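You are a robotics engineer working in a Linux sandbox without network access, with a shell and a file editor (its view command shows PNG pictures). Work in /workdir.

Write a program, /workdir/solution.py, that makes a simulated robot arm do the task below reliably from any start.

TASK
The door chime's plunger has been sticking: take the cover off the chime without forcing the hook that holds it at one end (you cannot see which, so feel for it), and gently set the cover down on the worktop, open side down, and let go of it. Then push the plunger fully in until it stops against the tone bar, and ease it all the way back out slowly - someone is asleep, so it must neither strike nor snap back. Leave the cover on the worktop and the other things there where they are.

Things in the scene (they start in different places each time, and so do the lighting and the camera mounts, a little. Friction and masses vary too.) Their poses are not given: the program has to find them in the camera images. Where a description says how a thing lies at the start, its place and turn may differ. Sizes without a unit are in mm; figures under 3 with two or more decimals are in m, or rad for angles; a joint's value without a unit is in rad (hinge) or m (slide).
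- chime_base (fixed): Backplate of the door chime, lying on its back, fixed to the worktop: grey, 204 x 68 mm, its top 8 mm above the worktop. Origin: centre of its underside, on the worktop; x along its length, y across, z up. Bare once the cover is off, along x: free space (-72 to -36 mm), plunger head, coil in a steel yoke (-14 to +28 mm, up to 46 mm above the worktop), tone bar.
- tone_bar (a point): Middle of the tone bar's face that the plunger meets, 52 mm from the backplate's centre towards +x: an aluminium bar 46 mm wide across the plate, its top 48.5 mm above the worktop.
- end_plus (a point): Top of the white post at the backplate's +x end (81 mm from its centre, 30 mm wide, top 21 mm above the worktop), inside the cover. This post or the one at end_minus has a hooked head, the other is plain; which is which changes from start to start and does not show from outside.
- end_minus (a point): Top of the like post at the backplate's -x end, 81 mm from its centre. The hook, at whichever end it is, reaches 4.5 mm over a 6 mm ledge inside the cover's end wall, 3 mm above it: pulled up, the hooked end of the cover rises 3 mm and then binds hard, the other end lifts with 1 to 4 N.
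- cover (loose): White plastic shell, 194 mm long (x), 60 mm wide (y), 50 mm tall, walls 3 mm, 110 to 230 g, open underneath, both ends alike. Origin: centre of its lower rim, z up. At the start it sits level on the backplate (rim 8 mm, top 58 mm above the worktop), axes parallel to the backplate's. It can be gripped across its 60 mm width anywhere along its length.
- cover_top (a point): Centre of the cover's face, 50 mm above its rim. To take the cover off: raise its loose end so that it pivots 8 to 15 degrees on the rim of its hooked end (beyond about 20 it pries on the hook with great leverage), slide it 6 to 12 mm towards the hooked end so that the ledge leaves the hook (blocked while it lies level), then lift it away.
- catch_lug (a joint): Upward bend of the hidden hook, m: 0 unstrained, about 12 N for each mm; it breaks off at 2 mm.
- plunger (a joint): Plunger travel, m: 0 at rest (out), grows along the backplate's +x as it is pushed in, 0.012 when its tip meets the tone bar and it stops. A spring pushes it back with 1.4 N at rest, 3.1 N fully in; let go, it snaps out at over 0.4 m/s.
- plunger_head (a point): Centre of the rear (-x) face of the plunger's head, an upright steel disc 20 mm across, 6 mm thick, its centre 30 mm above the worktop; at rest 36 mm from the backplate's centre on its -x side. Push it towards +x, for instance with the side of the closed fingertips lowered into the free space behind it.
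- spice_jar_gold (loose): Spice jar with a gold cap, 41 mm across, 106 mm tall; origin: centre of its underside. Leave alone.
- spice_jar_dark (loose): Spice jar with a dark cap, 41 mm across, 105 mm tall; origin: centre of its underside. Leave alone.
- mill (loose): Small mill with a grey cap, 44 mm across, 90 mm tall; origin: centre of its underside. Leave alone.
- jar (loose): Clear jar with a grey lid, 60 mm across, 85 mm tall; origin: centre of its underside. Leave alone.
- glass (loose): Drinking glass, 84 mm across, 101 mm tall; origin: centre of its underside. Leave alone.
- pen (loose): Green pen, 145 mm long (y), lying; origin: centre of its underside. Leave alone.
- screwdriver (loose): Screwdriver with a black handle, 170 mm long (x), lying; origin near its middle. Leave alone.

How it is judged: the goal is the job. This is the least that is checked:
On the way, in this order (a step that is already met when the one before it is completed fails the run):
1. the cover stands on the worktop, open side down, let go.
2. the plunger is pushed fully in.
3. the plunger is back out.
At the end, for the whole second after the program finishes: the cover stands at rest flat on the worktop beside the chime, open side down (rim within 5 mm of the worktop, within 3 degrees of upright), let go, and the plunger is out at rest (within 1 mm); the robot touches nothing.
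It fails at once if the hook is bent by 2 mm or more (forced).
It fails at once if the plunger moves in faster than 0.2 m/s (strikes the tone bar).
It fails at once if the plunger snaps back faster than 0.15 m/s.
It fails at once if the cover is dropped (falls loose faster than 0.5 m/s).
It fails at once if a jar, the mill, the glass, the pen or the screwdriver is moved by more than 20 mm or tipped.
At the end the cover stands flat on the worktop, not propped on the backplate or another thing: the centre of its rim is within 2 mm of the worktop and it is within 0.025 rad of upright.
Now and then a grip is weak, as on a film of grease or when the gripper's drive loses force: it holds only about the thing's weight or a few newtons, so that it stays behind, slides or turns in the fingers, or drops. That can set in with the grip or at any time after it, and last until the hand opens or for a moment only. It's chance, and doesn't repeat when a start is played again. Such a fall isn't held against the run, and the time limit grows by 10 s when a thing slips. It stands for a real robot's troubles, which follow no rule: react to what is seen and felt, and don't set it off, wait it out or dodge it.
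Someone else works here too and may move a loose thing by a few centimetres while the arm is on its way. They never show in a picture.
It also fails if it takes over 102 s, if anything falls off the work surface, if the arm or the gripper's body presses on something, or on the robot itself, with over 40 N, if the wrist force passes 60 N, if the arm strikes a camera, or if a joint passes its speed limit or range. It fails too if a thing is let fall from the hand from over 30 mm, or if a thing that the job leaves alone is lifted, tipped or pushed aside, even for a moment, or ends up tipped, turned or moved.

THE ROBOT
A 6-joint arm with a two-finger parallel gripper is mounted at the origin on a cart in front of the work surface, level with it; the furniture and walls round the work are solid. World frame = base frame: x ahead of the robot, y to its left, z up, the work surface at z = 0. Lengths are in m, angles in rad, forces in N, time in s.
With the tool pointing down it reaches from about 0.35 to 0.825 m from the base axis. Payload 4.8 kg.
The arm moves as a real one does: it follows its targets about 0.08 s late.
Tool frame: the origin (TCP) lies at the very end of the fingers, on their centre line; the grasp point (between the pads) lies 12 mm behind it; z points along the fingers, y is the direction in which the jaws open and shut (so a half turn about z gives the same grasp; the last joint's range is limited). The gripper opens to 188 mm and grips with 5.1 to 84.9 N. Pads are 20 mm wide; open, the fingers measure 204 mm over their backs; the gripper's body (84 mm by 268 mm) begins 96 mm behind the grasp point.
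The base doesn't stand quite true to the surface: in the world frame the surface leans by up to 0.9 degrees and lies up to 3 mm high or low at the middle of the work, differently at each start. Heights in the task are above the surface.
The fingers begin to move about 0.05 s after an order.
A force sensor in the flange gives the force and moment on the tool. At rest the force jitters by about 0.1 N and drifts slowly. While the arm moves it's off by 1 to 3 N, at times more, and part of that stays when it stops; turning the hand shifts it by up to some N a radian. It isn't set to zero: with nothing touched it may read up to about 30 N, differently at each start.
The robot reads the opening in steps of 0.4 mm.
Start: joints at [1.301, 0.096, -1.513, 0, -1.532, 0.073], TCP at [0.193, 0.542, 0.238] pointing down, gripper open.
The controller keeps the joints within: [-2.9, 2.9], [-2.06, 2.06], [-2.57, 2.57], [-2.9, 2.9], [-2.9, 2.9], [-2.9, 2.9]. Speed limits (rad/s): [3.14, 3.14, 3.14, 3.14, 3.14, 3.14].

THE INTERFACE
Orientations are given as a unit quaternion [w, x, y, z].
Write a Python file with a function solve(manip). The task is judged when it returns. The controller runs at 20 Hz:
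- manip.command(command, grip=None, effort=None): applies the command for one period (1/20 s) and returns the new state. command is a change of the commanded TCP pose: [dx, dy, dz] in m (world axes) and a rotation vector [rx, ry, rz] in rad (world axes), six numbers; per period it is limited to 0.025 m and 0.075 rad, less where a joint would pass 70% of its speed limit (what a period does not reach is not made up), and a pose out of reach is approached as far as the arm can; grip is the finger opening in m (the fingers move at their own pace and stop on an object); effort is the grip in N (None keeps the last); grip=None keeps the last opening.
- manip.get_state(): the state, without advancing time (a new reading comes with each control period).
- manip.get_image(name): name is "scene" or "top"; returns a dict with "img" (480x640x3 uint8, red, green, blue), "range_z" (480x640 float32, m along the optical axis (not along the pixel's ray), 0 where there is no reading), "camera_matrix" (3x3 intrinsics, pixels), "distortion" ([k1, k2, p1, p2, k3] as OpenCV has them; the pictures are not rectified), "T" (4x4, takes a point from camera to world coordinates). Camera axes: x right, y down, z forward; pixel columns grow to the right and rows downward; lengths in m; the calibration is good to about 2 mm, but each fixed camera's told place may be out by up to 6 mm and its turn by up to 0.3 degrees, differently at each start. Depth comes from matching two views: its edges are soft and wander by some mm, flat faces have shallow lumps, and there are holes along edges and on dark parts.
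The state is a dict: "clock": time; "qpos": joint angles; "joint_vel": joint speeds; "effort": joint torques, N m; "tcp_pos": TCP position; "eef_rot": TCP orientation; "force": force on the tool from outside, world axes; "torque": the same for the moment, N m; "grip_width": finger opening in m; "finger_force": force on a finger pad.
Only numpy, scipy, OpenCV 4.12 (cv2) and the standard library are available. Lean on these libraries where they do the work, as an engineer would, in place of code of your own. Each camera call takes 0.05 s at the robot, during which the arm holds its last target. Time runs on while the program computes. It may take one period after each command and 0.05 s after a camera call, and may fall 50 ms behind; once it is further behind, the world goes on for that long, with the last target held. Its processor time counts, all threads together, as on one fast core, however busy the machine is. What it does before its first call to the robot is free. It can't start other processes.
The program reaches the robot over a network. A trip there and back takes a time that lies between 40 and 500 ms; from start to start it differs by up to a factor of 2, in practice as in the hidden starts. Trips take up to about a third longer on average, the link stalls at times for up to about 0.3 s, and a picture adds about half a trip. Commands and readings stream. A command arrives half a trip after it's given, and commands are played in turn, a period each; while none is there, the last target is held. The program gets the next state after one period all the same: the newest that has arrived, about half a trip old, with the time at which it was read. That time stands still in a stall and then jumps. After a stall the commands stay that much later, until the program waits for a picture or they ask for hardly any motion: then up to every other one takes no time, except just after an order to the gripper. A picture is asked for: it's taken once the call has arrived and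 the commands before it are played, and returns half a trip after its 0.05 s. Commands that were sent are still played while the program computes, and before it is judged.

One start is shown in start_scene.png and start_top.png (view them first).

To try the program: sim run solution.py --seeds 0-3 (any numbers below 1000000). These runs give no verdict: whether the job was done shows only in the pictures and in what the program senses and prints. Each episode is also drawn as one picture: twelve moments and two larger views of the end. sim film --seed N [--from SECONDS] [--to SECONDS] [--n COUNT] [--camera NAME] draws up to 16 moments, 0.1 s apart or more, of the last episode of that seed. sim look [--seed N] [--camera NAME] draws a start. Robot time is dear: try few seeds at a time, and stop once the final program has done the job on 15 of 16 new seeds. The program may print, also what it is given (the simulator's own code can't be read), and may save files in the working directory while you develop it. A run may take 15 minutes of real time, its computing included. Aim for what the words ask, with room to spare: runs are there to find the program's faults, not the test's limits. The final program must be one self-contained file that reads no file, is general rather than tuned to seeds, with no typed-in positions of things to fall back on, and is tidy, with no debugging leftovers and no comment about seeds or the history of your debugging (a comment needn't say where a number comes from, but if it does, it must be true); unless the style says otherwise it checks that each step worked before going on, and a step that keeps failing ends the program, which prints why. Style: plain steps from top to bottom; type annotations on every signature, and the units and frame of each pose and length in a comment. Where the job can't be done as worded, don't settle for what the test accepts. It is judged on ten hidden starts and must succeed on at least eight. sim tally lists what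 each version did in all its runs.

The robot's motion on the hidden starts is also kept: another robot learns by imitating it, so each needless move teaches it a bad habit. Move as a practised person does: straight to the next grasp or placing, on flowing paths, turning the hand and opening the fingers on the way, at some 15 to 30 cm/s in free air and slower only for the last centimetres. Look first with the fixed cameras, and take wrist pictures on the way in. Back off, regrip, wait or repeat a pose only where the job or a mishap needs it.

View /workdir/start_scene.png

View /workdir/start_top.png

```bash
cd /workdir; ls -la; sim --help; sim run --help; sim film --help; sim look --help; python3 -V; nproc
```

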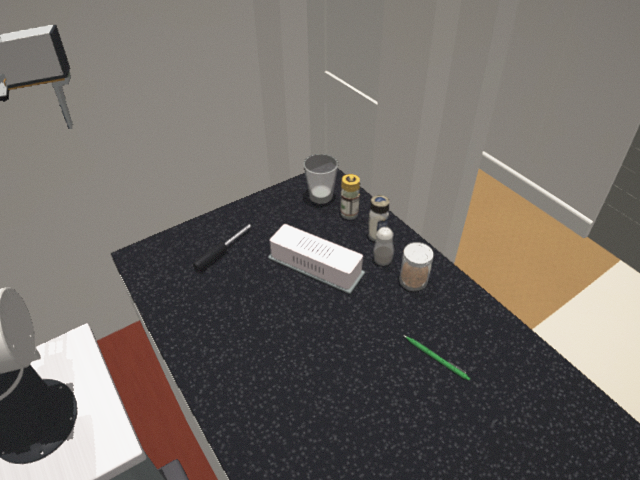

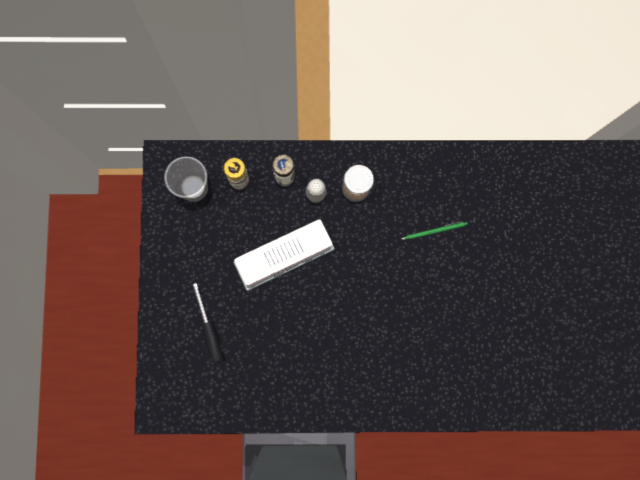

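```text
total 796
drwxr-xr-x  3 agent agent   4096 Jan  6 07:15 .
drwxr-xr-x 23 root  root    4096 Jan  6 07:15 ..
drwxr-xr-x  2 agent agent   4096 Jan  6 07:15 pics
-rw-r--r--  1 agent agent 470452 Jan  1  1970 start_scene.png
-rw-r--r--  1 agent agent 328468 Jan  1  1970 start_top.png
usage: sim [-h] {run,look,film,tally} ...

positional arguments:
  {run,look,film,tally}

options:
  -h, --help            show this help message and exit
usage: sim run [-h] [--seeds SEEDS] [--film] program

positional arguments:
  program

options:
  -h, --help     show this help message and exit
  --seeds SEEDS
  --film
usage: sim film [-h] [--seed SEED] [--from START] [--to STOP] [--n N]
                [--camera CAMERA]

options:
  -h, --help       show this help message and exit
  --seed SEED
  --from START
  --to STOP
  --n N
  --camera CAMERA
usage: sim look [-h] [--seed SEED] [--camera CAMERA]

options:
  -h, --help       show this help message and exit
  --seed SEED
  --camera CAMERA
Python 3.13.15
4
```

```bash
cd /workdir; mkdir -p data; cat > grab.py <<'E'
import numpy as np, time, pickle
def solve(manip):
    s=manip.get_state(); print(s)
    d={}
    for n in ("top","scene"):
        d[n]=manip.get_image(n); print(n, manip.get_state()["clock"])
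    d['s']=s
    key=int(abs(d['top']['img'].astype(int).sum()))
    import os
    i=len(os.listdir('data'))
    pickle.dump(d,open(f'data/{key}.pkl','wb'))
    print(key)
    for k in range(5):
        s=manip.command([0]*6); print(s['clock'],s['force'],s['torque'])
    print(d['top']['T'],d['top']['camera_matrix'],d['top']['distortion'],d['scene']['T'],d['scene']['camera_matrix'],d['scene']['distortion'])
E
sim run grab.py --seeds 0-5; ls data pics
```

```text
seed 0: ran (2.89 s)
  peaks (forces smoothed over 0.04 s; joint_speed as a share of its limit): {'wrist_N': 0.05, 'joint_speed': 0.0}
  printed:
    {'clock': 0.0, 'qpos': array([ 1.30072424,  0.09646216, -1.51322769,  0.00461648, -1.52867769,
            0.07329121]), 'joint_vel': array([ 2.48901075e-03, -1.61715937e-03, -2.97008879e-03, -1.22531808e-03,
           -2.83986835e-03,  8.02832983e-05]), 'effort': array([ 3.26766769e-03, -3.47465979e+01,  2.57768051e+01, -1.27335032e+00,
           -2.33418186e-01,  2.17335390e-02]), 'tcp_pos': array([0.19205807, 0.54313756, 0.23811784]), 'eef_rot': array([-2.80586723e-03,  8.17563881e-01,  5.75831035e-01, -2.16005115e-04]), 'force': array([ 2.92137972,  5.18678794, -8.66056044]), 'torque': array([ 0.12590886, -0.16906009, -0.05823162]), 'finger_force': 0.0, 'grip_width': 0.18832600000000002}
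    top 0.4
    scene 0.9833
    93148001
    1.0333 [ 2.99412256  5.0235329  -8.61143871] [ 0.11813171 -0.17019388 -0.06076337]
    1.0833 [ 2.97908388  4.9097939  -8.73573342] [ 0.12000094 -0.16844697 -0.05687289]
    1.1333 [ 3.03279595  5.04939627 -8.69804048] [ 0.1226032  -0.16823069 -0.06051018]
    1.1667 [ 2.95574088  5.07517276 -8.82200364] [ 0.11773832 -0.17162374 -0.0543221 ]
    1.2 [ 3.05621367  5.08004856 -8.81225156] [ 0.10725143 -0.17196564 -0.05958475]
    [[ 0.00265007 -0.99277045  0.11999921  0.46376982]
     [-0.99997605 -0.00186356  0.00666605 -0.01878239]
     [-0.00639423 -0.120014   -0.99275161  1.37346237]
     [ 0.          0.          0.          1.        ]] [[649.86328925   0.         315.30360446]
     [  0.         649.86328925 253.60396832]
     [  0.           0.           1.        ]] [0.01056493 0.         0.         0.         0.        ] [[ 0.80771639 -0.42942616  0.40396462  0.20761796]
     [-0.58882084 -0.55300876  0.589467   -0.60361405]
     [-0.02973658 -0.71398493 -0.69952931  0.73673594]
     [ 0.          0.          0.          1.        ]] [[488.7343709    0.         319.13387394]
     [  0.         488.7343709  248.16279949]
     [  0.           0.           1.        ]] [-0.12120253  0.          0.          0.          0.        ]
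seed 1: ran (2.73 s)
  peaks (forces smoothed over 0.04 s; joint_speed as a share of its limit): {'wrist_N': 0.17, 'joint_speed': 0.0}
  printed:
    {'clock': 0.0, 'qpos': array([ 1.30456044,  0.09646475, -1.5132385 ,  0.00451284, -1.52870086,
            0.07357662]), 'joint_vel': array([-0.00229559,  0.00010556, -0.00272056, -0.00186164,  0.00361255,
            0.00318028]), 'effort': array([ -0.23733287, -34.40289539,  25.86644423,  -1.23895796,
            -0.17086416,   0.05043277]), 'tcp_pos': array([0.19000667, 0.54384813, 0.23811579]), 'eef_rot': array([-2.75382697e-03,  8.16539170e-01,  5.77283430e-01, -2.02982532e-04]), 'force': array([ 0.65412422, -5.24994851, -2.2414781 ]), 'torque': array([-0.05173729,  0.02217035, -0.05853193]), 'finger_force': 0.0, 'grip_width': 0.18832600000000002}
    top 0.325
    scene 0.8333
    85659523
    0.9167 [ 0.70283396 -5.15021989 -2.21559987] [-0.06432928  0.01119784 -0.06430613]
    0.9417 [ 0.71385072 -4.86998584 -2.23326019] [-0.06414088  0.003421   -0.05754073]
    0.95 [ 0.76480888 -5.10375756 -2.27586135] [-0.05709628  0.00136253 -0.05662049]
    1.0 [ 0.64553249 -5.02664422 -2.00880167] [-0.05960251  0.01733388 -0.05712004]
    1.1167 [ 0.73010793 -5.04277621 -2.16753979] [-0.0589878   0.00994159 -0.06348748]
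    [[-0.01916605 -0.99633091  0.08341095  0.48016721]
     [-0.99979914  0.01860986 -0.00744052 -0.01688368]
     [ 0.00586095 -0.0835368  -0.99648746  1.36775676]
     [ 0.          0.          0.          1.        ]] [[649.86328925   0.         315.30360446]
     [  0.         649.86328925 253.60396832]
     [  0.           0.           1.        ]] [0.01056493 0.         0.         0.         0.        ] [[ 0.8087449  -0.42127232  0.4104404   0.23283869]
     [-0.58803228 -0.56462413  0.57915251 -0.57844772]
     [-0.01223636 -0.70973884 -0.70435861  0.74650083]
     [ 0.          0.          0.          1.        ]] [[488.7343709    0.         319.13387394]
     [  0.         488.7343709  248.16279949]
     [  0.           0.           1.        ]] [-0.12120253  0.          0.          0.          0.        ]
seed 2: ran (2.67 s)
  peaks (forces smoothed over 0.04 s; joint_speed as a share of its limit): {'wrist_N': 0.05, 'joint_speed': 0.0}
  printed:
    {'clock': 0.0, 'qpos': array([ 1.30033004,  0.10129654, -1.51326442,  0.00463731, -1.52811866,
            0.07325039]), 'joint_vel': array([-0.00080145, -0.00159711,  0.00305367,  0.00152945,  0.00196877,
           -0.00303134]), 'effort': array([  0.06461632, -22.82758103,  25.74141439,  -1.2732457 ,
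            -0.03304625,  -0.0389094 ]), 'tcp_pos': array([0.19230682, 0.54321541, 0.23531863]), 'eef_rot': array([-0.00144671,  0.8176704 ,  0.57568173, -0.00188905]), 'force': array([-0.22225141, -1.749602  , -7.51348937]), 'torque': array([ 0.06365474,  0.10316961, -0.02516979]), 'finger_force': 0.0, 'grip_width': 0.18832600000000002}
    top 0.3333
    scene 0.7917
    82754485
    0.8417 [-0.06876599 -1.73066477 -7.51718345] [ 0.06524138  0.10268588 -0.02831338]
    0.8917 [-0.11896704 -1.85618348 -7.41473726] [ 0.06280438  0.0999803  -0.02291924]
    0.9417 [-0.19216178 -1.75286425 -7.56860461] [ 0.06080785  0.09475418 -0.02598663]
    0.9917 [-0.07986045 -1.78592398 -7.70644137] [ 0.05984754  0.10028436 -0.03131473]
    1.0417 [-0.20308258 -1.85183348 -7.48634027] [ 0.06571949  0.10408804 -0.02718084]
    [[-0.02924771 -0.99241834  0.1193751   0.44578089]
     [-0.99943242  0.03103143  0.0131104  -0.04004399]
     [-0.01671538 -0.1189239  -0.99276266  1.39392898]
     [ 0.          0.          0.          1.        ]] [[649.86328925   0.         315.30360446]
     [  0.         649.86328925 253.60396832]
     [  0.           0.           1.        ]] [0.01056493 0.         0.         0.         0.        ] [[ 0.81464676 -0.40690806  0.41325113  0.20079714]
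     [-0.57995586 -0.56989011  0.58213097 -0.60548014]
     [-0.00136605 -0.71389852 -0.70024784  0.73967235]
     [ 0.          0.          0.          1.        ]] [[488.7343709    0.         319.13387394]
     [  0.         488.7343709  248.16279949]
     [  0.           0.           1.        ]] [-0.12120253  0.          0.          0.          0.        ]
seed 3: ran (2.84 s)
  peaks (forces smoothed over 0.04 s; joint_speed as a share of its limit): {'wrist_N': 2.28, 'joint_speed': 0.01}
  printed:
    {'clock': 0.0, 'qpos': array([ 1.29730119,  0.10093213, -1.51945789,  0.00448857, -1.52859644,
            0.07308173]), 'joint_vel': array([-0.00346296, -0.00532315,  0.01017649, -0.0034846 , -0.00197768,
           -0.00222766]), 'effort': array([ 3.25928081e-01, -2.27194762e+01,  1.95481581e+01, -1.16712483e+00,
           -2.54046966e-01, -7.52698996e-03]), 'tcp_pos': array([0.19329767, 0.54009751, 0.23222524]), 'eef_rot': array([ 6.03553280e-04,  8.18489112e-01,  5.74505770e-01, -4.28122628e-03]), 'force': array([2.54099222, 0.19657333, 0.64120406]), 'torque': array([ 0.00291562, -0.03474943, -0.01370442]), 'finger_force': 0.0, 'grip_width': 0.18832600000000002}
    top 0.3583
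    scene 0.9417
    88736658
    0.95 [ 2.61511601 -0.63600108 -2.24223169] [-0.03705373 -0.02877578 -0.01758919]
    1.0 [ 2.59825875 -0.4381746  -1.6703586 ] [-0.02354574 -0.02583662 -0.01861758]
    1.05 [ 2.64653862 -0.33570122 -2.42420497] [-0.0332136  -0.02884679 -0.02193801]
    1.125 [ 2.85529766 -0.37367444 -1.7925365 ] [-0.02691053 -0.03221489 -0.01814157]
    1.2 [ 2.68170279 -0.56872807 -2.15276121] [-0.02414445 -0.02233912 -0.02287795]
    [[-0.01236734 -0.99292587  0.11809004  0.4440493 ]
     [-0.99988839  0.01327031  0.00686316 -0.03194968]
     [-0.0083817  -0.11799199 -0.99297917  1.38523488]
     [ 0.          0.          0.          1.        ]] [[649.86328925   0.         315.30360446]
     [  0.         649.86328925 253.60396832]
     [  0.           0.           1.        ]] [0.01056493 0.         0.         0.         0.        ] [[ 0.83570812 -0.3611885   0.41368442  0.20121127]
     [-0.54835839 -0.58985997  0.59276326 -0.58928779]
     [ 0.02991661 -0.7222244  -0.69101152  0.74079205]
     [ 0.          0.          0.          1.        ]] [[488.7343709    0.         319.13387394]
     [  0.         488.7343709  248.16279949]
     [  0.           0.           1.        ]] [-0.12120253  0.          0.          0.          0.        ]
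seed 4: ran (2.58 s)
  peaks (forces smoothed over 0.04 s; joint_speed as a share of its limit): {'wrist_N': 0.03, 'joint_speed': 0.0}
  printed:
    {'clock': 0.0, 'qpos': array([ 1.3034541 ,  0.10125845, -1.51326179,  0.0045607 , -1.52915098,
            0.07345232]), 'joint_vel': array([-0.00045582,  0.00096112, -0.00052817, -0.0012526 , -0.00194264,
            0.00050764]), 'effort': array([ -0.16905392, -22.44094475,  25.80099939,  -1.2449949 ,
             0.02801614,  -0.02962651]), 'tcp_pos': array([0.19053577, 0.54344   , 0.23534642]), 'eef_rot': array([-0.00109905,  0.81682651,  0.57687796, -0.00225005]), 'force': array([-6.55847339, -0.7366513 , -1.87571057]), 'torque': array([-0.00096241,  0.20407207, -0.06848508]), 'finger_force': 0.0, 'grip_width': 0.18832600000000002}
    top 0.3333
    scene 0.7667
    90610616
    0.7917 [-6.3435746  -0.64500344 -1.84259799] [-0.00522762  0.20694308 -0.07203634]
    0.825 [-6.40771226 -0.89829907 -1.75952341] [-0.00033036  0.20474539 -0.0718285 ]
    0.9167 [-6.58148803 -0.63367157 -1.87650065] [-0.00384592  0.19911378 -0.07195995]
    0.975 [-6.48957823 -0.70030245 -1.74562015] [-0.00176506  0.20342332 -0.07547121]
    1.025 [-6.499055   -0.69697267 -1.83919887] [-0.00124905  0.19544034 -0.07413106]
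    [[-0.03271906 -0.99300598  0.1134398   0.47740251]
     [-0.999434    0.03161866 -0.01148641 -0.01618886]
     [ 0.00781926 -0.11375142 -0.99347847  1.36695489]
     [ 0.          0.          0.          1.        ]] [[649.86328925   0.         315.30360446]
     [  0.         649.86328925 253.60396832]
     [  0.           0.           1.        ]] [0.01056493 0.         0.         0.         0.        ] [[ 0.80965084 -0.42941582  0.40008446  0.22557436]
     [-0.58690246 -0.58851851  0.55604988 -0.57322582]
     [-0.00331951 -0.6850168  -0.7285197   0.7709359 ]
     [ 0.          0.          0.          1.        ]] [[488.7343709    0.         319.13387394]
     [  0.         488.7343709  248.16279949]
     [  0.           0.           1.        ]] [-0.12120253  0.          0.          0.          0.        ]
seed 5: ran (2.83 s)
  peaks (forces smoothed over 0.04 s; joint_speed as a share of its limit): {'wrist_N': 0.04, 'joint_speed': 0.0}
  printed:
    {'clock': 0.0, 'qpos': array([ 1.30082935,  0.10129659, -1.51326565,  0.00462006, -1.52810261,
            0.07330441]), 'joint_vel': array([ 0.00145958,  0.00390139, -0.00077843, -0.00290263,  0.00097544,
           -0.00028655]), 'effort': array([-1.62855655e-02, -2.30253152e+01,  2.56671957e+01, -1.23118103e+00,
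           -1.03466917e-01,  2.52869525e-02]), 'tcp_pos': array([0.19204316, 0.54331495, 0.23531881]), 'eef_rot': array([-0.00144421,  0.81754202,  0.57586407, -0.00187828]), 'force': array([ 1.00881927, -6.03590267, -1.24459668]), 'torque': array([-0.36238389, -0.11314336,  0.2490264 ]), 'finger_force': 0.0, 'grip_width': 0.18832600000000002}
    top 0.4583
    scene 0.975
    88533811
    1.0167 [ 0.8770579  -6.10883092 -1.33248579] [-0.36429018 -0.11137408  0.25196827]
    1.0667 [ 0.88882439 -6.08673516 -1.32246198] [-0.37097692 -0.12037566  0.25099437]
    1.125 [ 1.1310204  -6.21461241 -1.07009474] [-0.36610047 -0.1109549   0.25199897]
    1.175 [ 1.06908448 -6.27389409 -1.3236344 ] [-0.36765079 -0.12065401  0.26183719]
    1.2167 [ 0.9406841  -6.17441183 -1.18224998] [-0.36571434 -0.1153331   0.24998011]
    [[-0.01977961 -0.99161803  0.12768101  0.44018837]
     [-0.9997405   0.02105985  0.00868459 -0.03756159]
     [-0.01130074 -0.1274761  -0.99177726  1.391912  ]
     [ 0.          0.          0.          1.        ]] [[649.86328925   0.         315.30360446]
     [  0.         649.86328925 253.60396832]
     [  0.           0.           1.        ]] [0.01056493 0.         0.         0.         0.        ] [[ 0.79451833 -0.42345266  0.4352338   0.2145307 ]
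     [-0.60696026 -0.53203408  0.5903719  -0.57926917]
     [-0.01843534 -0.73323092 -0.67972977  0.73218029]
     [ 0.          0.          0.          1.        ]] [[488.7343709    0.         319.13387394]
     [  0.         488.7343709  248.16279949]
     [  0.           0.           1.        ]] [-0.12120253  0.          0.          0.          0.        ]
seed 0 drawn, picture: /workdir/pics/film_6_0.png
seed 1 drawn, picture: /workdir/pics/film_6_1.png
seed 2 drawn, picture: /workdir/pics/film_6_2.png
seed 3 drawn, picture: /workdir/pics/film_6_3.png
seed 4 drawn, picture: /workdir/pics/film_6_4.png
seed 5 drawn, picture: /workdir/pics/film_6_5.png
6 run
data:
82754485.pkl
85659523.pkl
88533811.pkl
88736658.pkl
90610616.pkl
93148001.pkl

pics:
film_6_0.png
film_6_1.png
film_6_2.png
film_6_3.png
film_6_4.png
film_6_5.png
```

```bash
cd /workdir; cat > view.py <<'E'
import pickle,glob,numpy as np,cv2
fs=sorted(glob.glob('data/*.pkl'))
A=[];B=[];C=[]
for f in fs[:6]:
    d=pickle.load(open(f,'rb'))
    A.append(d['top']['img'][100:450,100:520,::-1]);B.append(d['scene']['img'][100:450,100:520,::-1])
    z=d['top']['range_z'];K=d['top']['camera_matrix'];T=d['top']['T']
    v,u=np.mgrid[:480,:640]
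    P=np.stack([(u-K[0,2])/K[0,0]*z,(v-K[1,2])/K[1,1]*z,z],-1)@T[:3,:3].T+T[:3,3]
    h=np.clip((P[...,2]+.02)/.1,0,1); im=cv2.applyColorMap((h*255).astype('u1'),cv2.COLORMAP_JET); im[z==0]=0
    C.append(im[100:450,100:520])
for n,L in (('a',A),('b',B),('c',C)):
    cv2.imwrite(f'/tmp/{n}.png',np.vstack([np.hstack(L[:3]),np.hstack(L[3:6])]))
E
python3 view.py
```

View /tmp/a.png

View /tmp/b.png

View /tmp/c.png

View /workdir/pics/film_6_0.png

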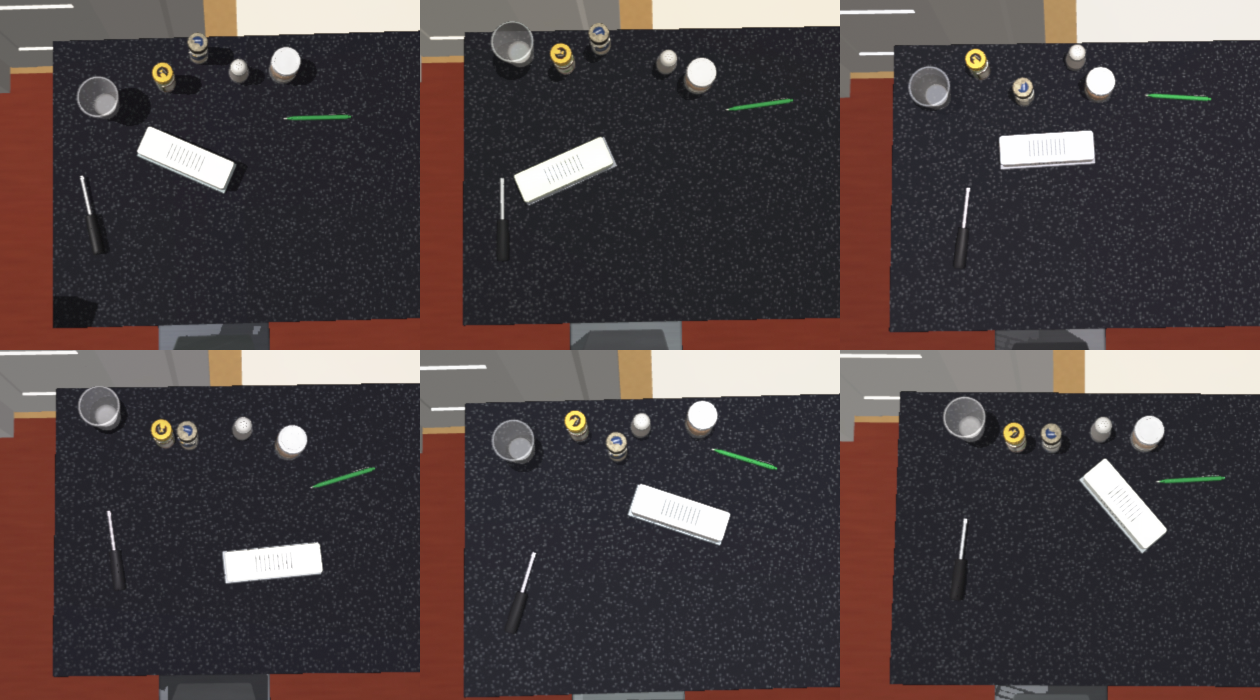

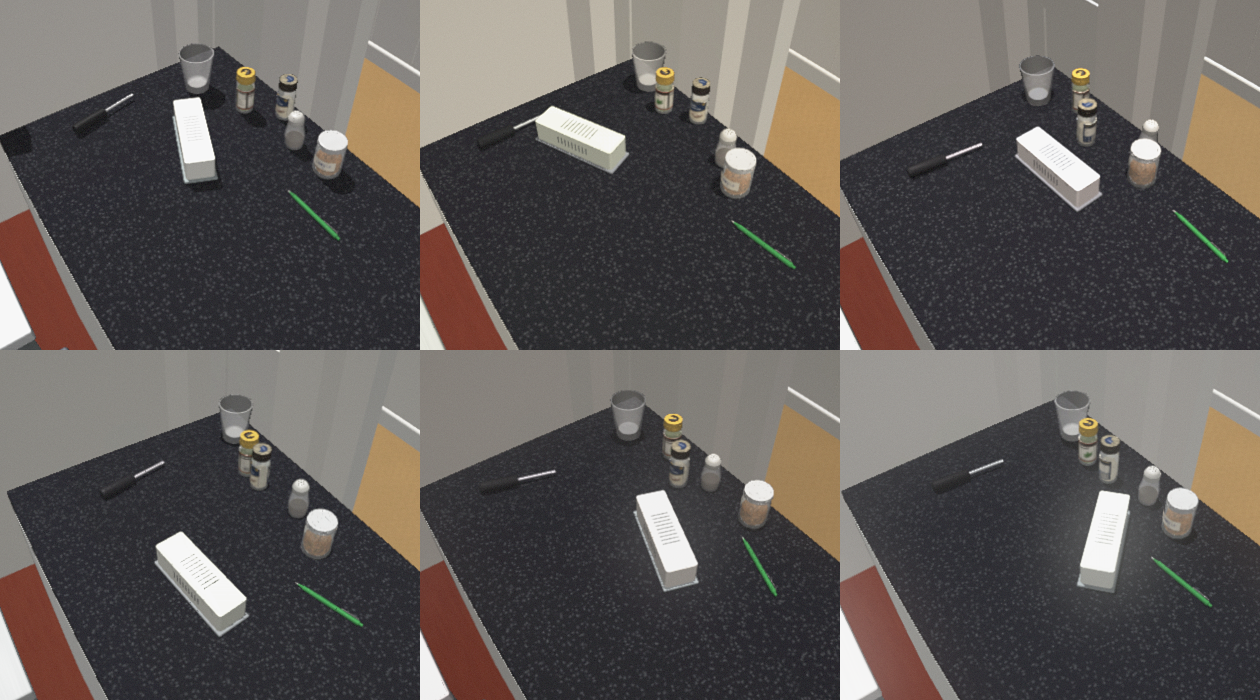

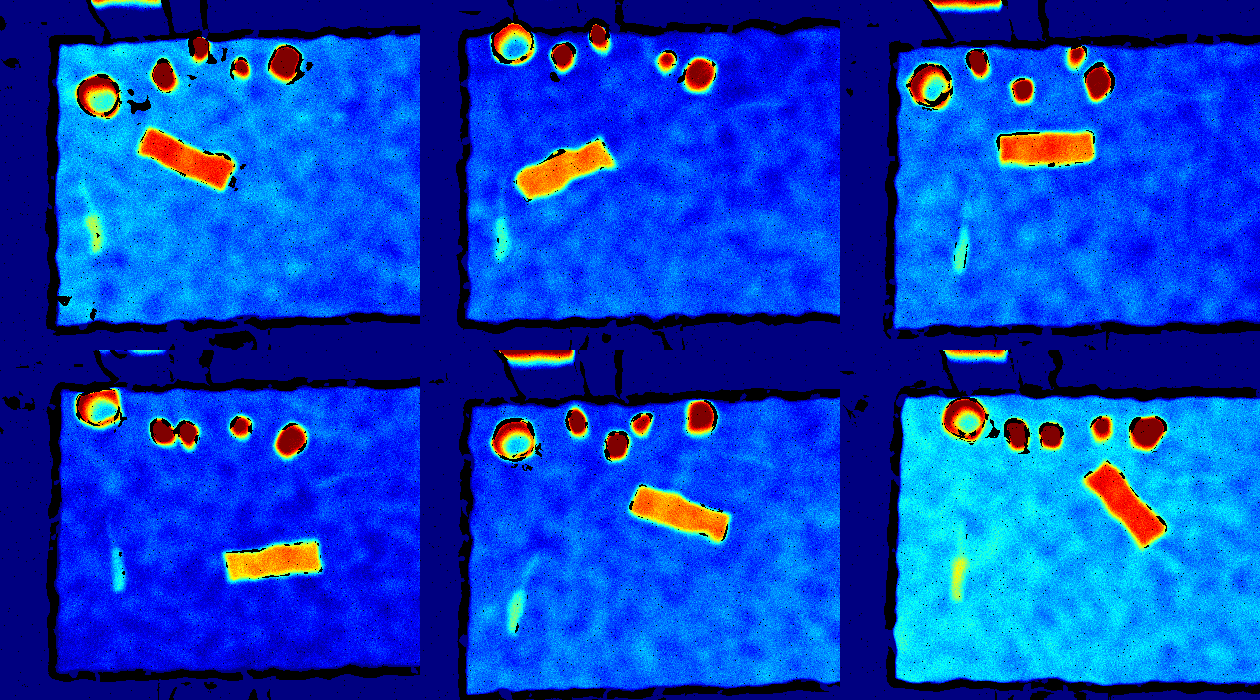

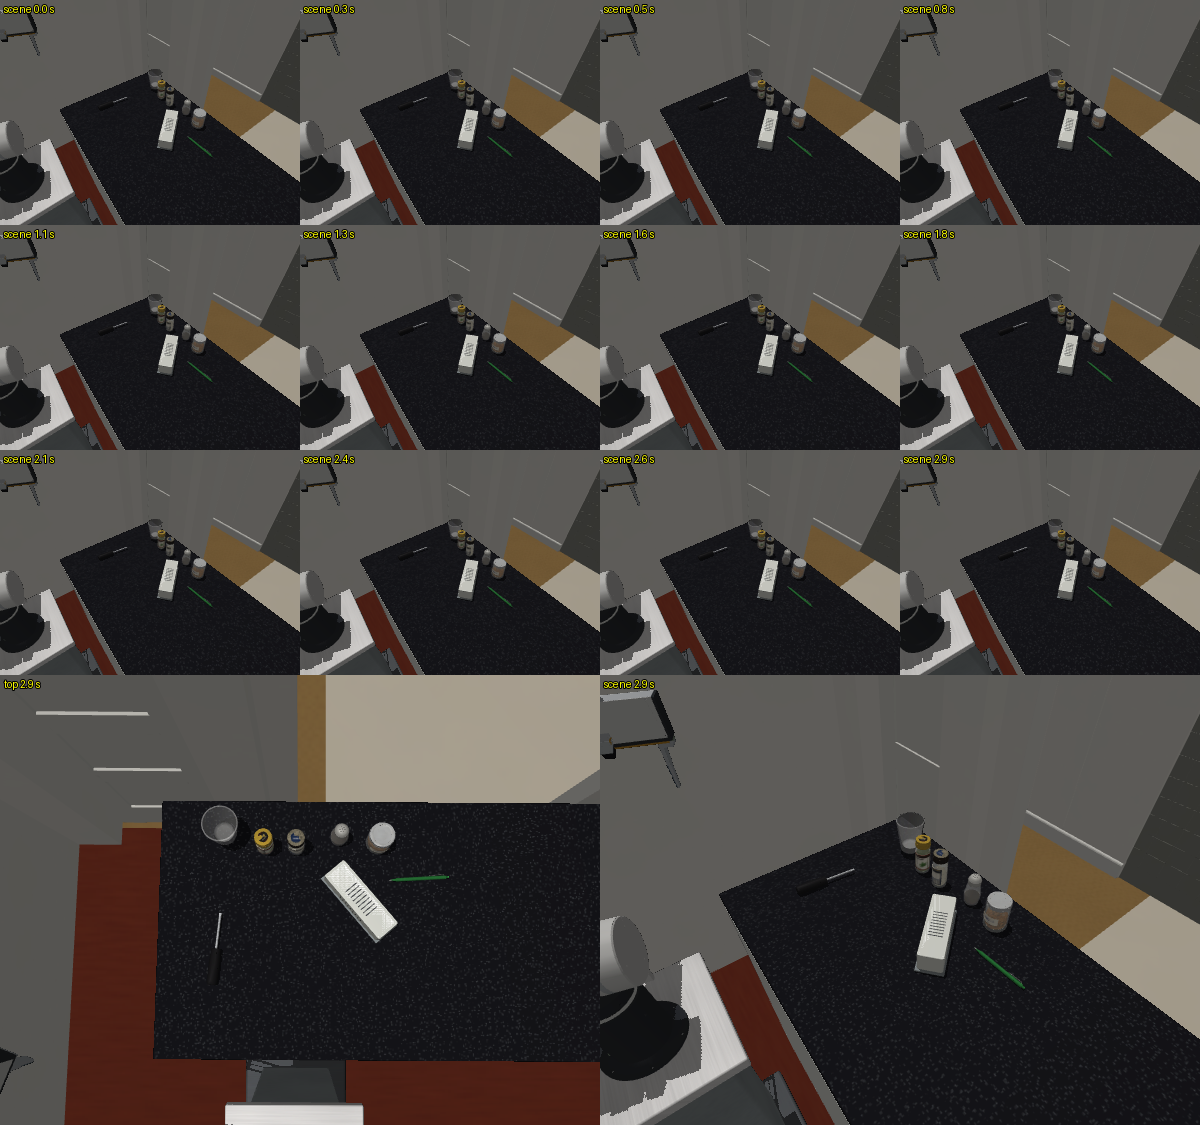

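```bash
cd /workdir; cat > view2.py <<'E'
import pickle,glob,numpy as np,cv2
fs=sorted(glob.glob('data/*.pkl'))
def cloud(p):
    K=p['camera_matrix'];T=p['T'];z=p['range_z']
    v,u=np.mgrid[:480,:640]
    n=cv2.undistortPoints(np.stack([u,v],-1).reshape(-1,1,2).astype('f4'),K,np.array(p['distortion'])).reshape(480,640,2)
    return np.dstack([n*z[...,None],z])@T[:3,:3].T+T[:3,3]
rows=[]
for f in fs[:6]:
    d=pickle.load(open(f,'rb'));r=[]
    for c in('top','scene'):
        p=d[c];P=cloud(p);ok=(p['range_z']>0)&(abs(P[...,2])<.025)&(P[...,0]>.3)&(P[...,0]<.8)&(abs(P[...,1]+.05)<.3)
        Q=P[ok];A=np.c_[Q[:,0]-.55,Q[:,1],np.ones(len(Q))];w=np.ones(len(Q),bool)
        for i in range(5):
            co=np.linalg.lstsq(A[w],Q[w,2],rcond=None)[0];e=Q[:,2]-A@co;w=abs(e)<.005
        H=P[...,2]-(co[0]*(P[...,0]-.55)+co[1]*P[...,1]+co[2])
        m=((H>.045)&(H<.07)&(p['img'].min(2)>120)&(p['range_z']>0)&(P[...,0]>.3)&(P[...,0]<.8)&(abs(P[...,1])<.35)).astype('u1')
        n,l,st,ce=cv2.connectedComponentsWithStats(m);k=1+st[1:,4].argmax()
        Q=P[l==k];print(f,c,np.round(np.degrees(co[:2]),2),round(co[2]*1e3,1),e[w].std().round(4),np.round(Q.mean(0),4),np.median(H[l==k]).round(4))
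        u,v=ce[k].astype(int);r.append(cv2.resize(p['img'][v-50:v+60,u-65:u+65,::-1],None,fx=3,fy=3,interpolation=cv2.INTER_NEAREST))
    rows.append(np.vstack(r))
cv2.imwrite('/tmp/a.png',np.hstack(rows[:4]))
E
python3 view2.py
```

View /tmp/a.png

```text
data/82754485.pkl top [0.37 0.74] 5.6 0.0026 [0.597  0.0371 0.0624] 0.0565
data/82754485.pkl scene [0.2  0.86] -0.3 0.002 [0.585  0.0272 0.056 ] 0.0565
data/85659523.pkl top [-0.8   0.16] -2.1 0.0026 [0.5615 0.1221 0.0538] 0.0559
data/85659523.pkl scene [-0.63  0.11] -0.2 0.002 [0.5669 0.0985 0.0556] 0.0568
data/88533811.pkl top [-0.17  0.72] 1.5 0.0026 [ 0.6246 -0.0077  0.0577] 0.0567
data/88533811.pkl scene [-0.11  0.6 ] -2.5 0.0021 [ 0.625  -0.0183  0.0544] 0.0579
data/88736658.pkl top [0.81 0.09] -5.0 0.0026 [ 0.483  -0.1406  0.0508] 0.0576
data/88736658.pkl scene [0.96 0.04] -3.7 0.002 [ 0.478  -0.1472  0.0509] 0.0566
data/90610616.pkl top [-0.63 -0.17] 0.5 0.0026 [ 0.6064 -0.1179  0.0543] 0.0542
data/90610616.pkl scene [-0.66 -0.27] 4.7 0.0021 [ 0.6026 -0.1352  0.0611] 0.057
data/93148001.pkl top [0.04 0.56] 11.8 0.0026 [ 0.6227 -0.151   0.0646] 0.0545
data/93148001.pkl scene [-0.16  0.71] 6.7 0.0021 [ 0.6085 -0.1623  0.0604] 0.0566
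```

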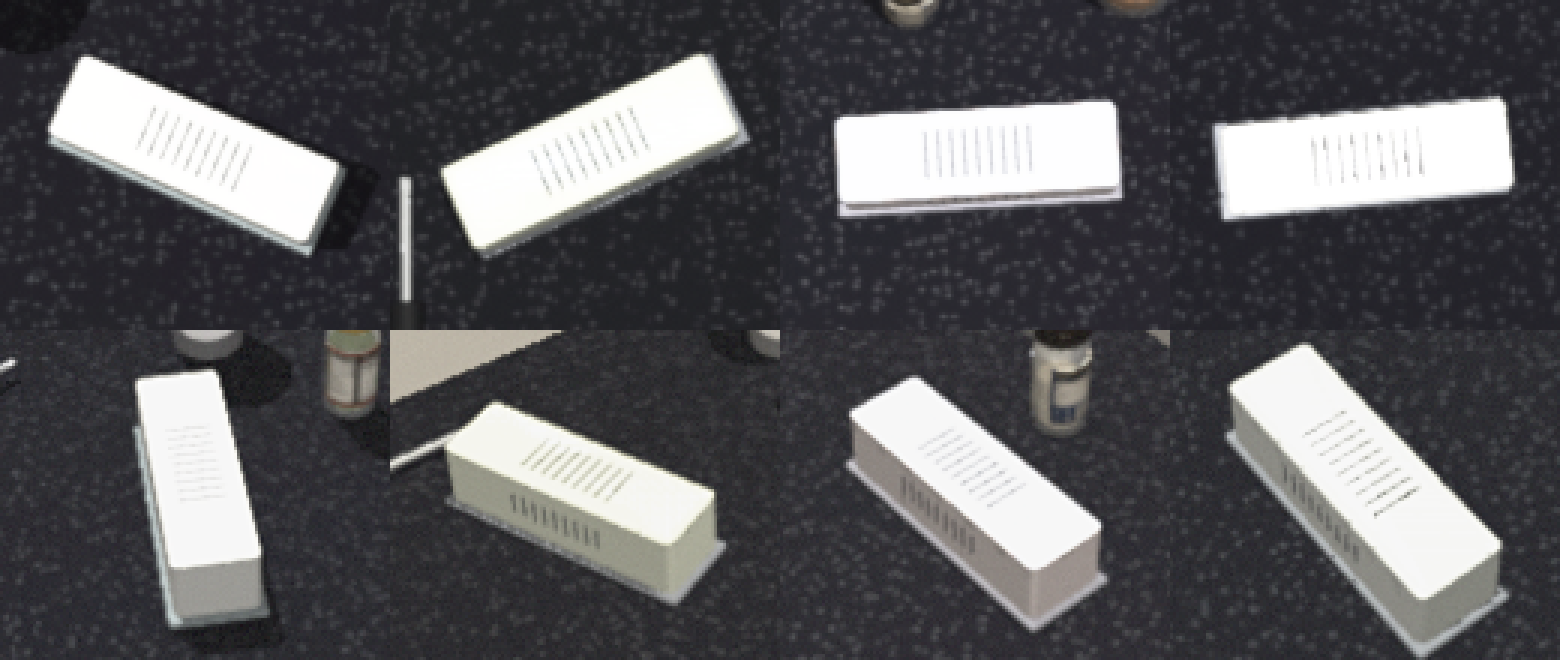

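```bash
cd /workdir; mkdir -p logs; cat > perc.py <<'E'
import numpy as np, cv2
from scipy.optimize import least_squares
from scipy.ndimage import map_coordinates
from scipy.spatial.transform import Rotation as Rot
class View:
    def __init__(s,p):
        s.img=p['img'];s.K=p['camera_matrix'];s.T=p['T'];s.D=np.array(p['distortion'],float);z=p['range_z'][::2,::2]
        v,u=np.mgrid[:480:2,:640:2]
        n=cv2.undistortPoints(np.stack([u,v],-1).reshape(-1,1,2).astype('f4'),s.K,s.D).reshape(240,320,2)
        P=np.dstack([n*z[...,None],z])@s.T[:3,:3].T+s.T[:3,3];s.P=P;s.ok=z>0
        ok=s.ok&(abs(P[...,2])<.025)&(P[...,0]>.3)&(P[...,0]<.8)&(abs(P[...,1]+.05)<.3)
        Q=P[ok];A=np.c_[Q[:,:2],np.ones(len(Q))];w=np.ones(len(Q),bool)
        for i in range(4):
            co=np.linalg.lstsq(A[w],Q[w,2],rcond=None)[0];e=Q[:,2]-A@co;w=abs(e)<.006
        s.co=co;s.H=P[...,2]-(P[...,:2]@co[:2]+co[2])
    def proj(s,X):
        c=(X-s.T[:3,3])@s.T[:3,:3]
        n=c[:,:2]/c[:,2:];n=n*(1+s.D[0]*(n**2).sum(1,keepdims=True))
        return n*s.K[0,0]+s.K[:2,2]
def box(l,w,z0,z1): return np.array([[x*l/2,y*w/2,z] for x in(-1,1) for y in(-1,1) for z in(z0,z1)])
def rough(v):
    P=v.P;m=((v.H>.04)&(v.H<.07)&(v.img[::2,::2].min(2)>120)&v.ok&(P[...,0]>.3)&(P[...,0]<.8)&(abs(P[...,1])<.35)).astype('u1')
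    n,l,st,ce=cv2.connectedComponentsWithStats(m);k=1+st[1:,4].argmax()
    Q=P[l==k][:,:2];c=Q.mean(0);a=np.linalg.svd(Q-c,full_matrices=False)[2][0]
    return np.array([c[0],c[1],np.arctan2(a[1],a[0])%np.pi])
def fit(v,x0,dbg=None):
    g=cv2.GaussianBlur(v.img.max(2).astype('f4'),(0,0),.6)
    boxes=[box(.194,.06,.008,.058),box(.204,.068,0,.008)]
    def W(x,B):
        R=Rot.from_euler('z',x[2]).as_matrix();X=B@R.T+[x[0],x[1],0];X[:,2]+=X[:,:2]@v.co[:2]+v.co[2];return X
    x=x0.copy()
    for it,reach in enumerate((7,4,3)):
        pts=[];nr=[]
        hull=[cv2.convexHull(v.proj(W(x,B)).astype('f4'),returnPoints=False).ravel() for B in boxes]
        for i,B in enumerate(boxes):
            uv=v.proj(W(x,B));o=v.proj(W(x,boxes[1-i]))[hull[1-i]].astype('f4')
            for a,b in zip(hull[i],np.roll(hull[i],-1)):
                d=uv[b]-uv[a];L=np.hypot(*d);n=np.array([d[1],-d[0]])/L
                if n@(uv[a]-uv.mean(0))<0:n=-n
                for t in np.arange(3,L-3,2)/L:
                    if cv2.pointPolygonTest(o,tuple(uv[a]+t*d),False)<0: pts.append(B[a]+t*(B[b]-B[a]));nr.append(n)
        pts=np.array(pts);nr=np.array(nr);uv=v.proj(W(x,pts));s=np.arange(-reach-1,reach+1.01,.25)
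        S=uv[:,None]+s[None,:,None]*nr[:,None];pr=map_coordinates(g,[S[...,1],S[...,0]],order=1)
        dr=pr[:,:-4]-pr[:,4:]; sc=dr*(np.c_[pr[:,8:],pr[:,-4:]]<75)
        k=sc.argmax(1);good=sc.max(1)>12;e=uv+s[k+2][:,None]*nr
        r=least_squares(lambda x:((v.proj(W(x,pts[good]))-e[good])*nr[good]).sum(1),x,loss='cauchy',f_scale=.7,x_scale=[.002,.002,.02]);x=r.x
    return x,np.median(abs(r.fun)),good.mean()
if __name__=='__main__':
    import glob,pickle,time
    for f in sorted(glob.glob('data/*.pkl')):
        d=pickle.load(open(f,'rb'));t=time.time();a,b=View(d['top']),View(d['scene']);r=rough(a)
        for v in(a,b):
            x,e,g=fit(v,rough(v));print(np.round(r,4),np.round(x,4),round(e,2),round(g,2))
        print(time.time()-t)
E
python3 perc.py
cat perc.py | sed '/^if __name__/,$d' > exp1.py; cat >> exp1.py <<'E'
import pickle
class A:
    def __init__(s,m):
        s.m=m;s.s=m.get_state();s.p=s.s['tcp_pos'].copy();s.R=Rot.from_quat(s.s['eef_rot'],scalar_first=True);s.log=[];s.tag='';s.pics={}
    def step(s,p=None,R=None,grip=None,effort=None):
        p=s.p if p is None else p;R=s.R if R is None else R
        s.s=s.m.command(np.r_[p-s.p,(R*s.R.inv()).as_rotvec()],grip,effort);s.p=p.copy();s.R=R
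        s.log.append(dict(s.s,cp=s.p,cR=s.R.as_quat(scalar_first=True),tag=s.tag))
    def move(s,p,R,T,**k):
        p0,R0=s.p,s.R;w=(R*R0.inv()).as_rotvec();n=int(T*20)
        for i in range(1,n+1):
            t=i/n;t=t*t*(3-2*t);s.step(p0+t*(p-p0),Rot.from_rotvec(t*w)*R0,**k)
    def wait(s,n,**k):
        for i in range(n):s.step(**k)
    def pic(s,name): s.pics[name]={c:s.m.get_image(c) for c in('top','scene')};s.pics[name]['s']=s.m.get_state()
def solve(m):
    a=A(m);a.pic('start')
    vs=[View(a.pics['start'][c]) for c in('top','scene')];xs=[fit(v,rough(v))[0] for v in vs];print(xs)
    x=np.mean(xs,0);z=np.mean([v.co@[x[0],x[1],1] for v in vs])*.4
    R=Rot.from_euler('z',x[2])*Rot.from_euler('x',np.pi)
    try:
        a.tag='go';a.move(np.array([x[0],x[1],.12]),R,3,grip=.09,effort=5.1);a.wait(15)
        a.tag='down';a.move(np.array([x[0],x[1],z+.075]),R,.7);a.wait(20);a.pic('hover')
        for ax in(2,0,1):
          for sg in(1,-1):
            a.tag=f'slow{ax}{sg}'
            for i in range(25):a.step(a.p+sg*np.eye(3)[ax]*.0002)
            a.wait(10)
        a.tag='down';a.move(np.array([x[0],x[1],z+.030]),R,1);a.wait(15);a.pic('open')
        a.tag='close';a.wait(30,grip=0.,effort=5.1)
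        a.tag='firm';a.wait(20,grip=0.,effort=25);a.pic('grip')
        f0=a.s['force']
        a.tag='lift'
        for i in range(80):
            a.step(a.p+[0,0,.0001])
            if a.s['force'][2]-f0[2]<-8:break
        a.tag='hold';a.wait(20);a.pic('lift')
    finally:
        pickle.dump((a.log,a.pics,x,z),open(f'logs/e1_{x[0]:.3f}.pkl','wb'))
E
sim run exp1.py --seeds 0-1; ls logs
```

```text
[0.597  0.0367 1.1333] [0.6013 0.0406 1.1347] 0.24 1.0
[0.597  0.0367 1.1333] [0.5945 0.0458 1.133 ] 0.25 1.0
0.0646815299987793
[0.5612 0.1216 1.9482] [0.5617 0.1201 1.9742] 0.24 1.0
[0.5612 0.1216 1.9482] [0.5687 0.1154 1.9723] 0.48 1.0
0.061571598052978516
[ 0.6245 -0.0078  1.5694] [ 0.6263 -0.0069  1.6142] 0.23 1.0
[ 0.6245 -0.0078  1.5694] [ 0.6309 -0.0025  1.6134] 0.53 1.0
0.06154894828796387
[ 0.483  -0.1407  1.6797] [ 0.4821 -0.1399  1.6593] 0.26 1.0
[ 0.483  -0.1407  1.6797] [ 0.482  -0.1323  1.6407] 0.77 1.0
0.0596005916595459
[ 0.6062 -0.1182  1.2215] [ 0.6074 -0.1216  1.2191] 0.24 1.0
[ 0.6062 -0.1182  1.2215] [ 0.6101 -0.1206  1.2239] 0.24 1.0
0.0569913387298584
[ 0.6223 -0.1515  0.7183] [ 0.6246 -0.1499  0.7016] 0.01 1.0
[ 0.6223 -0.1515  0.7183] [ 0.6128 -0.1581  0.6854] 0.2 0.16
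0.056171417236328125
seed 0: ran (32.33 s, 0.07 s of it while the program computed)
  peaks (forces smoothed over 0.04 s; joint_speed as a share of its limit): {'wrist_N': 10.57, 'joint_speed': 0.3}
  printed:
    [array([ 0.62462337, -0.14986937,  0.70158913]), array([ 0.61277761, -0.15807989,  0.68536289])]
seed 1: ran (29.57 s, 0.12 s of it while the program computed)
  peaks (forces smoothed over 0.04 s; joint_speed as a share of its limit): {'wrist_N': 8.63, 'joint_speed': 0.31}
  printed:
    [array([0.56171282, 0.12007707, 1.97419411]), array([0.56869337, 0.11539845, 1.97227465])]
seed 0 drawn, picture: /workdir/pics/film_8_0.png
seed 1 drawn, picture: /workdir/pics/film_8_1.png
2 run
e1_0.565.pkl
e1_0.619.pkl
```

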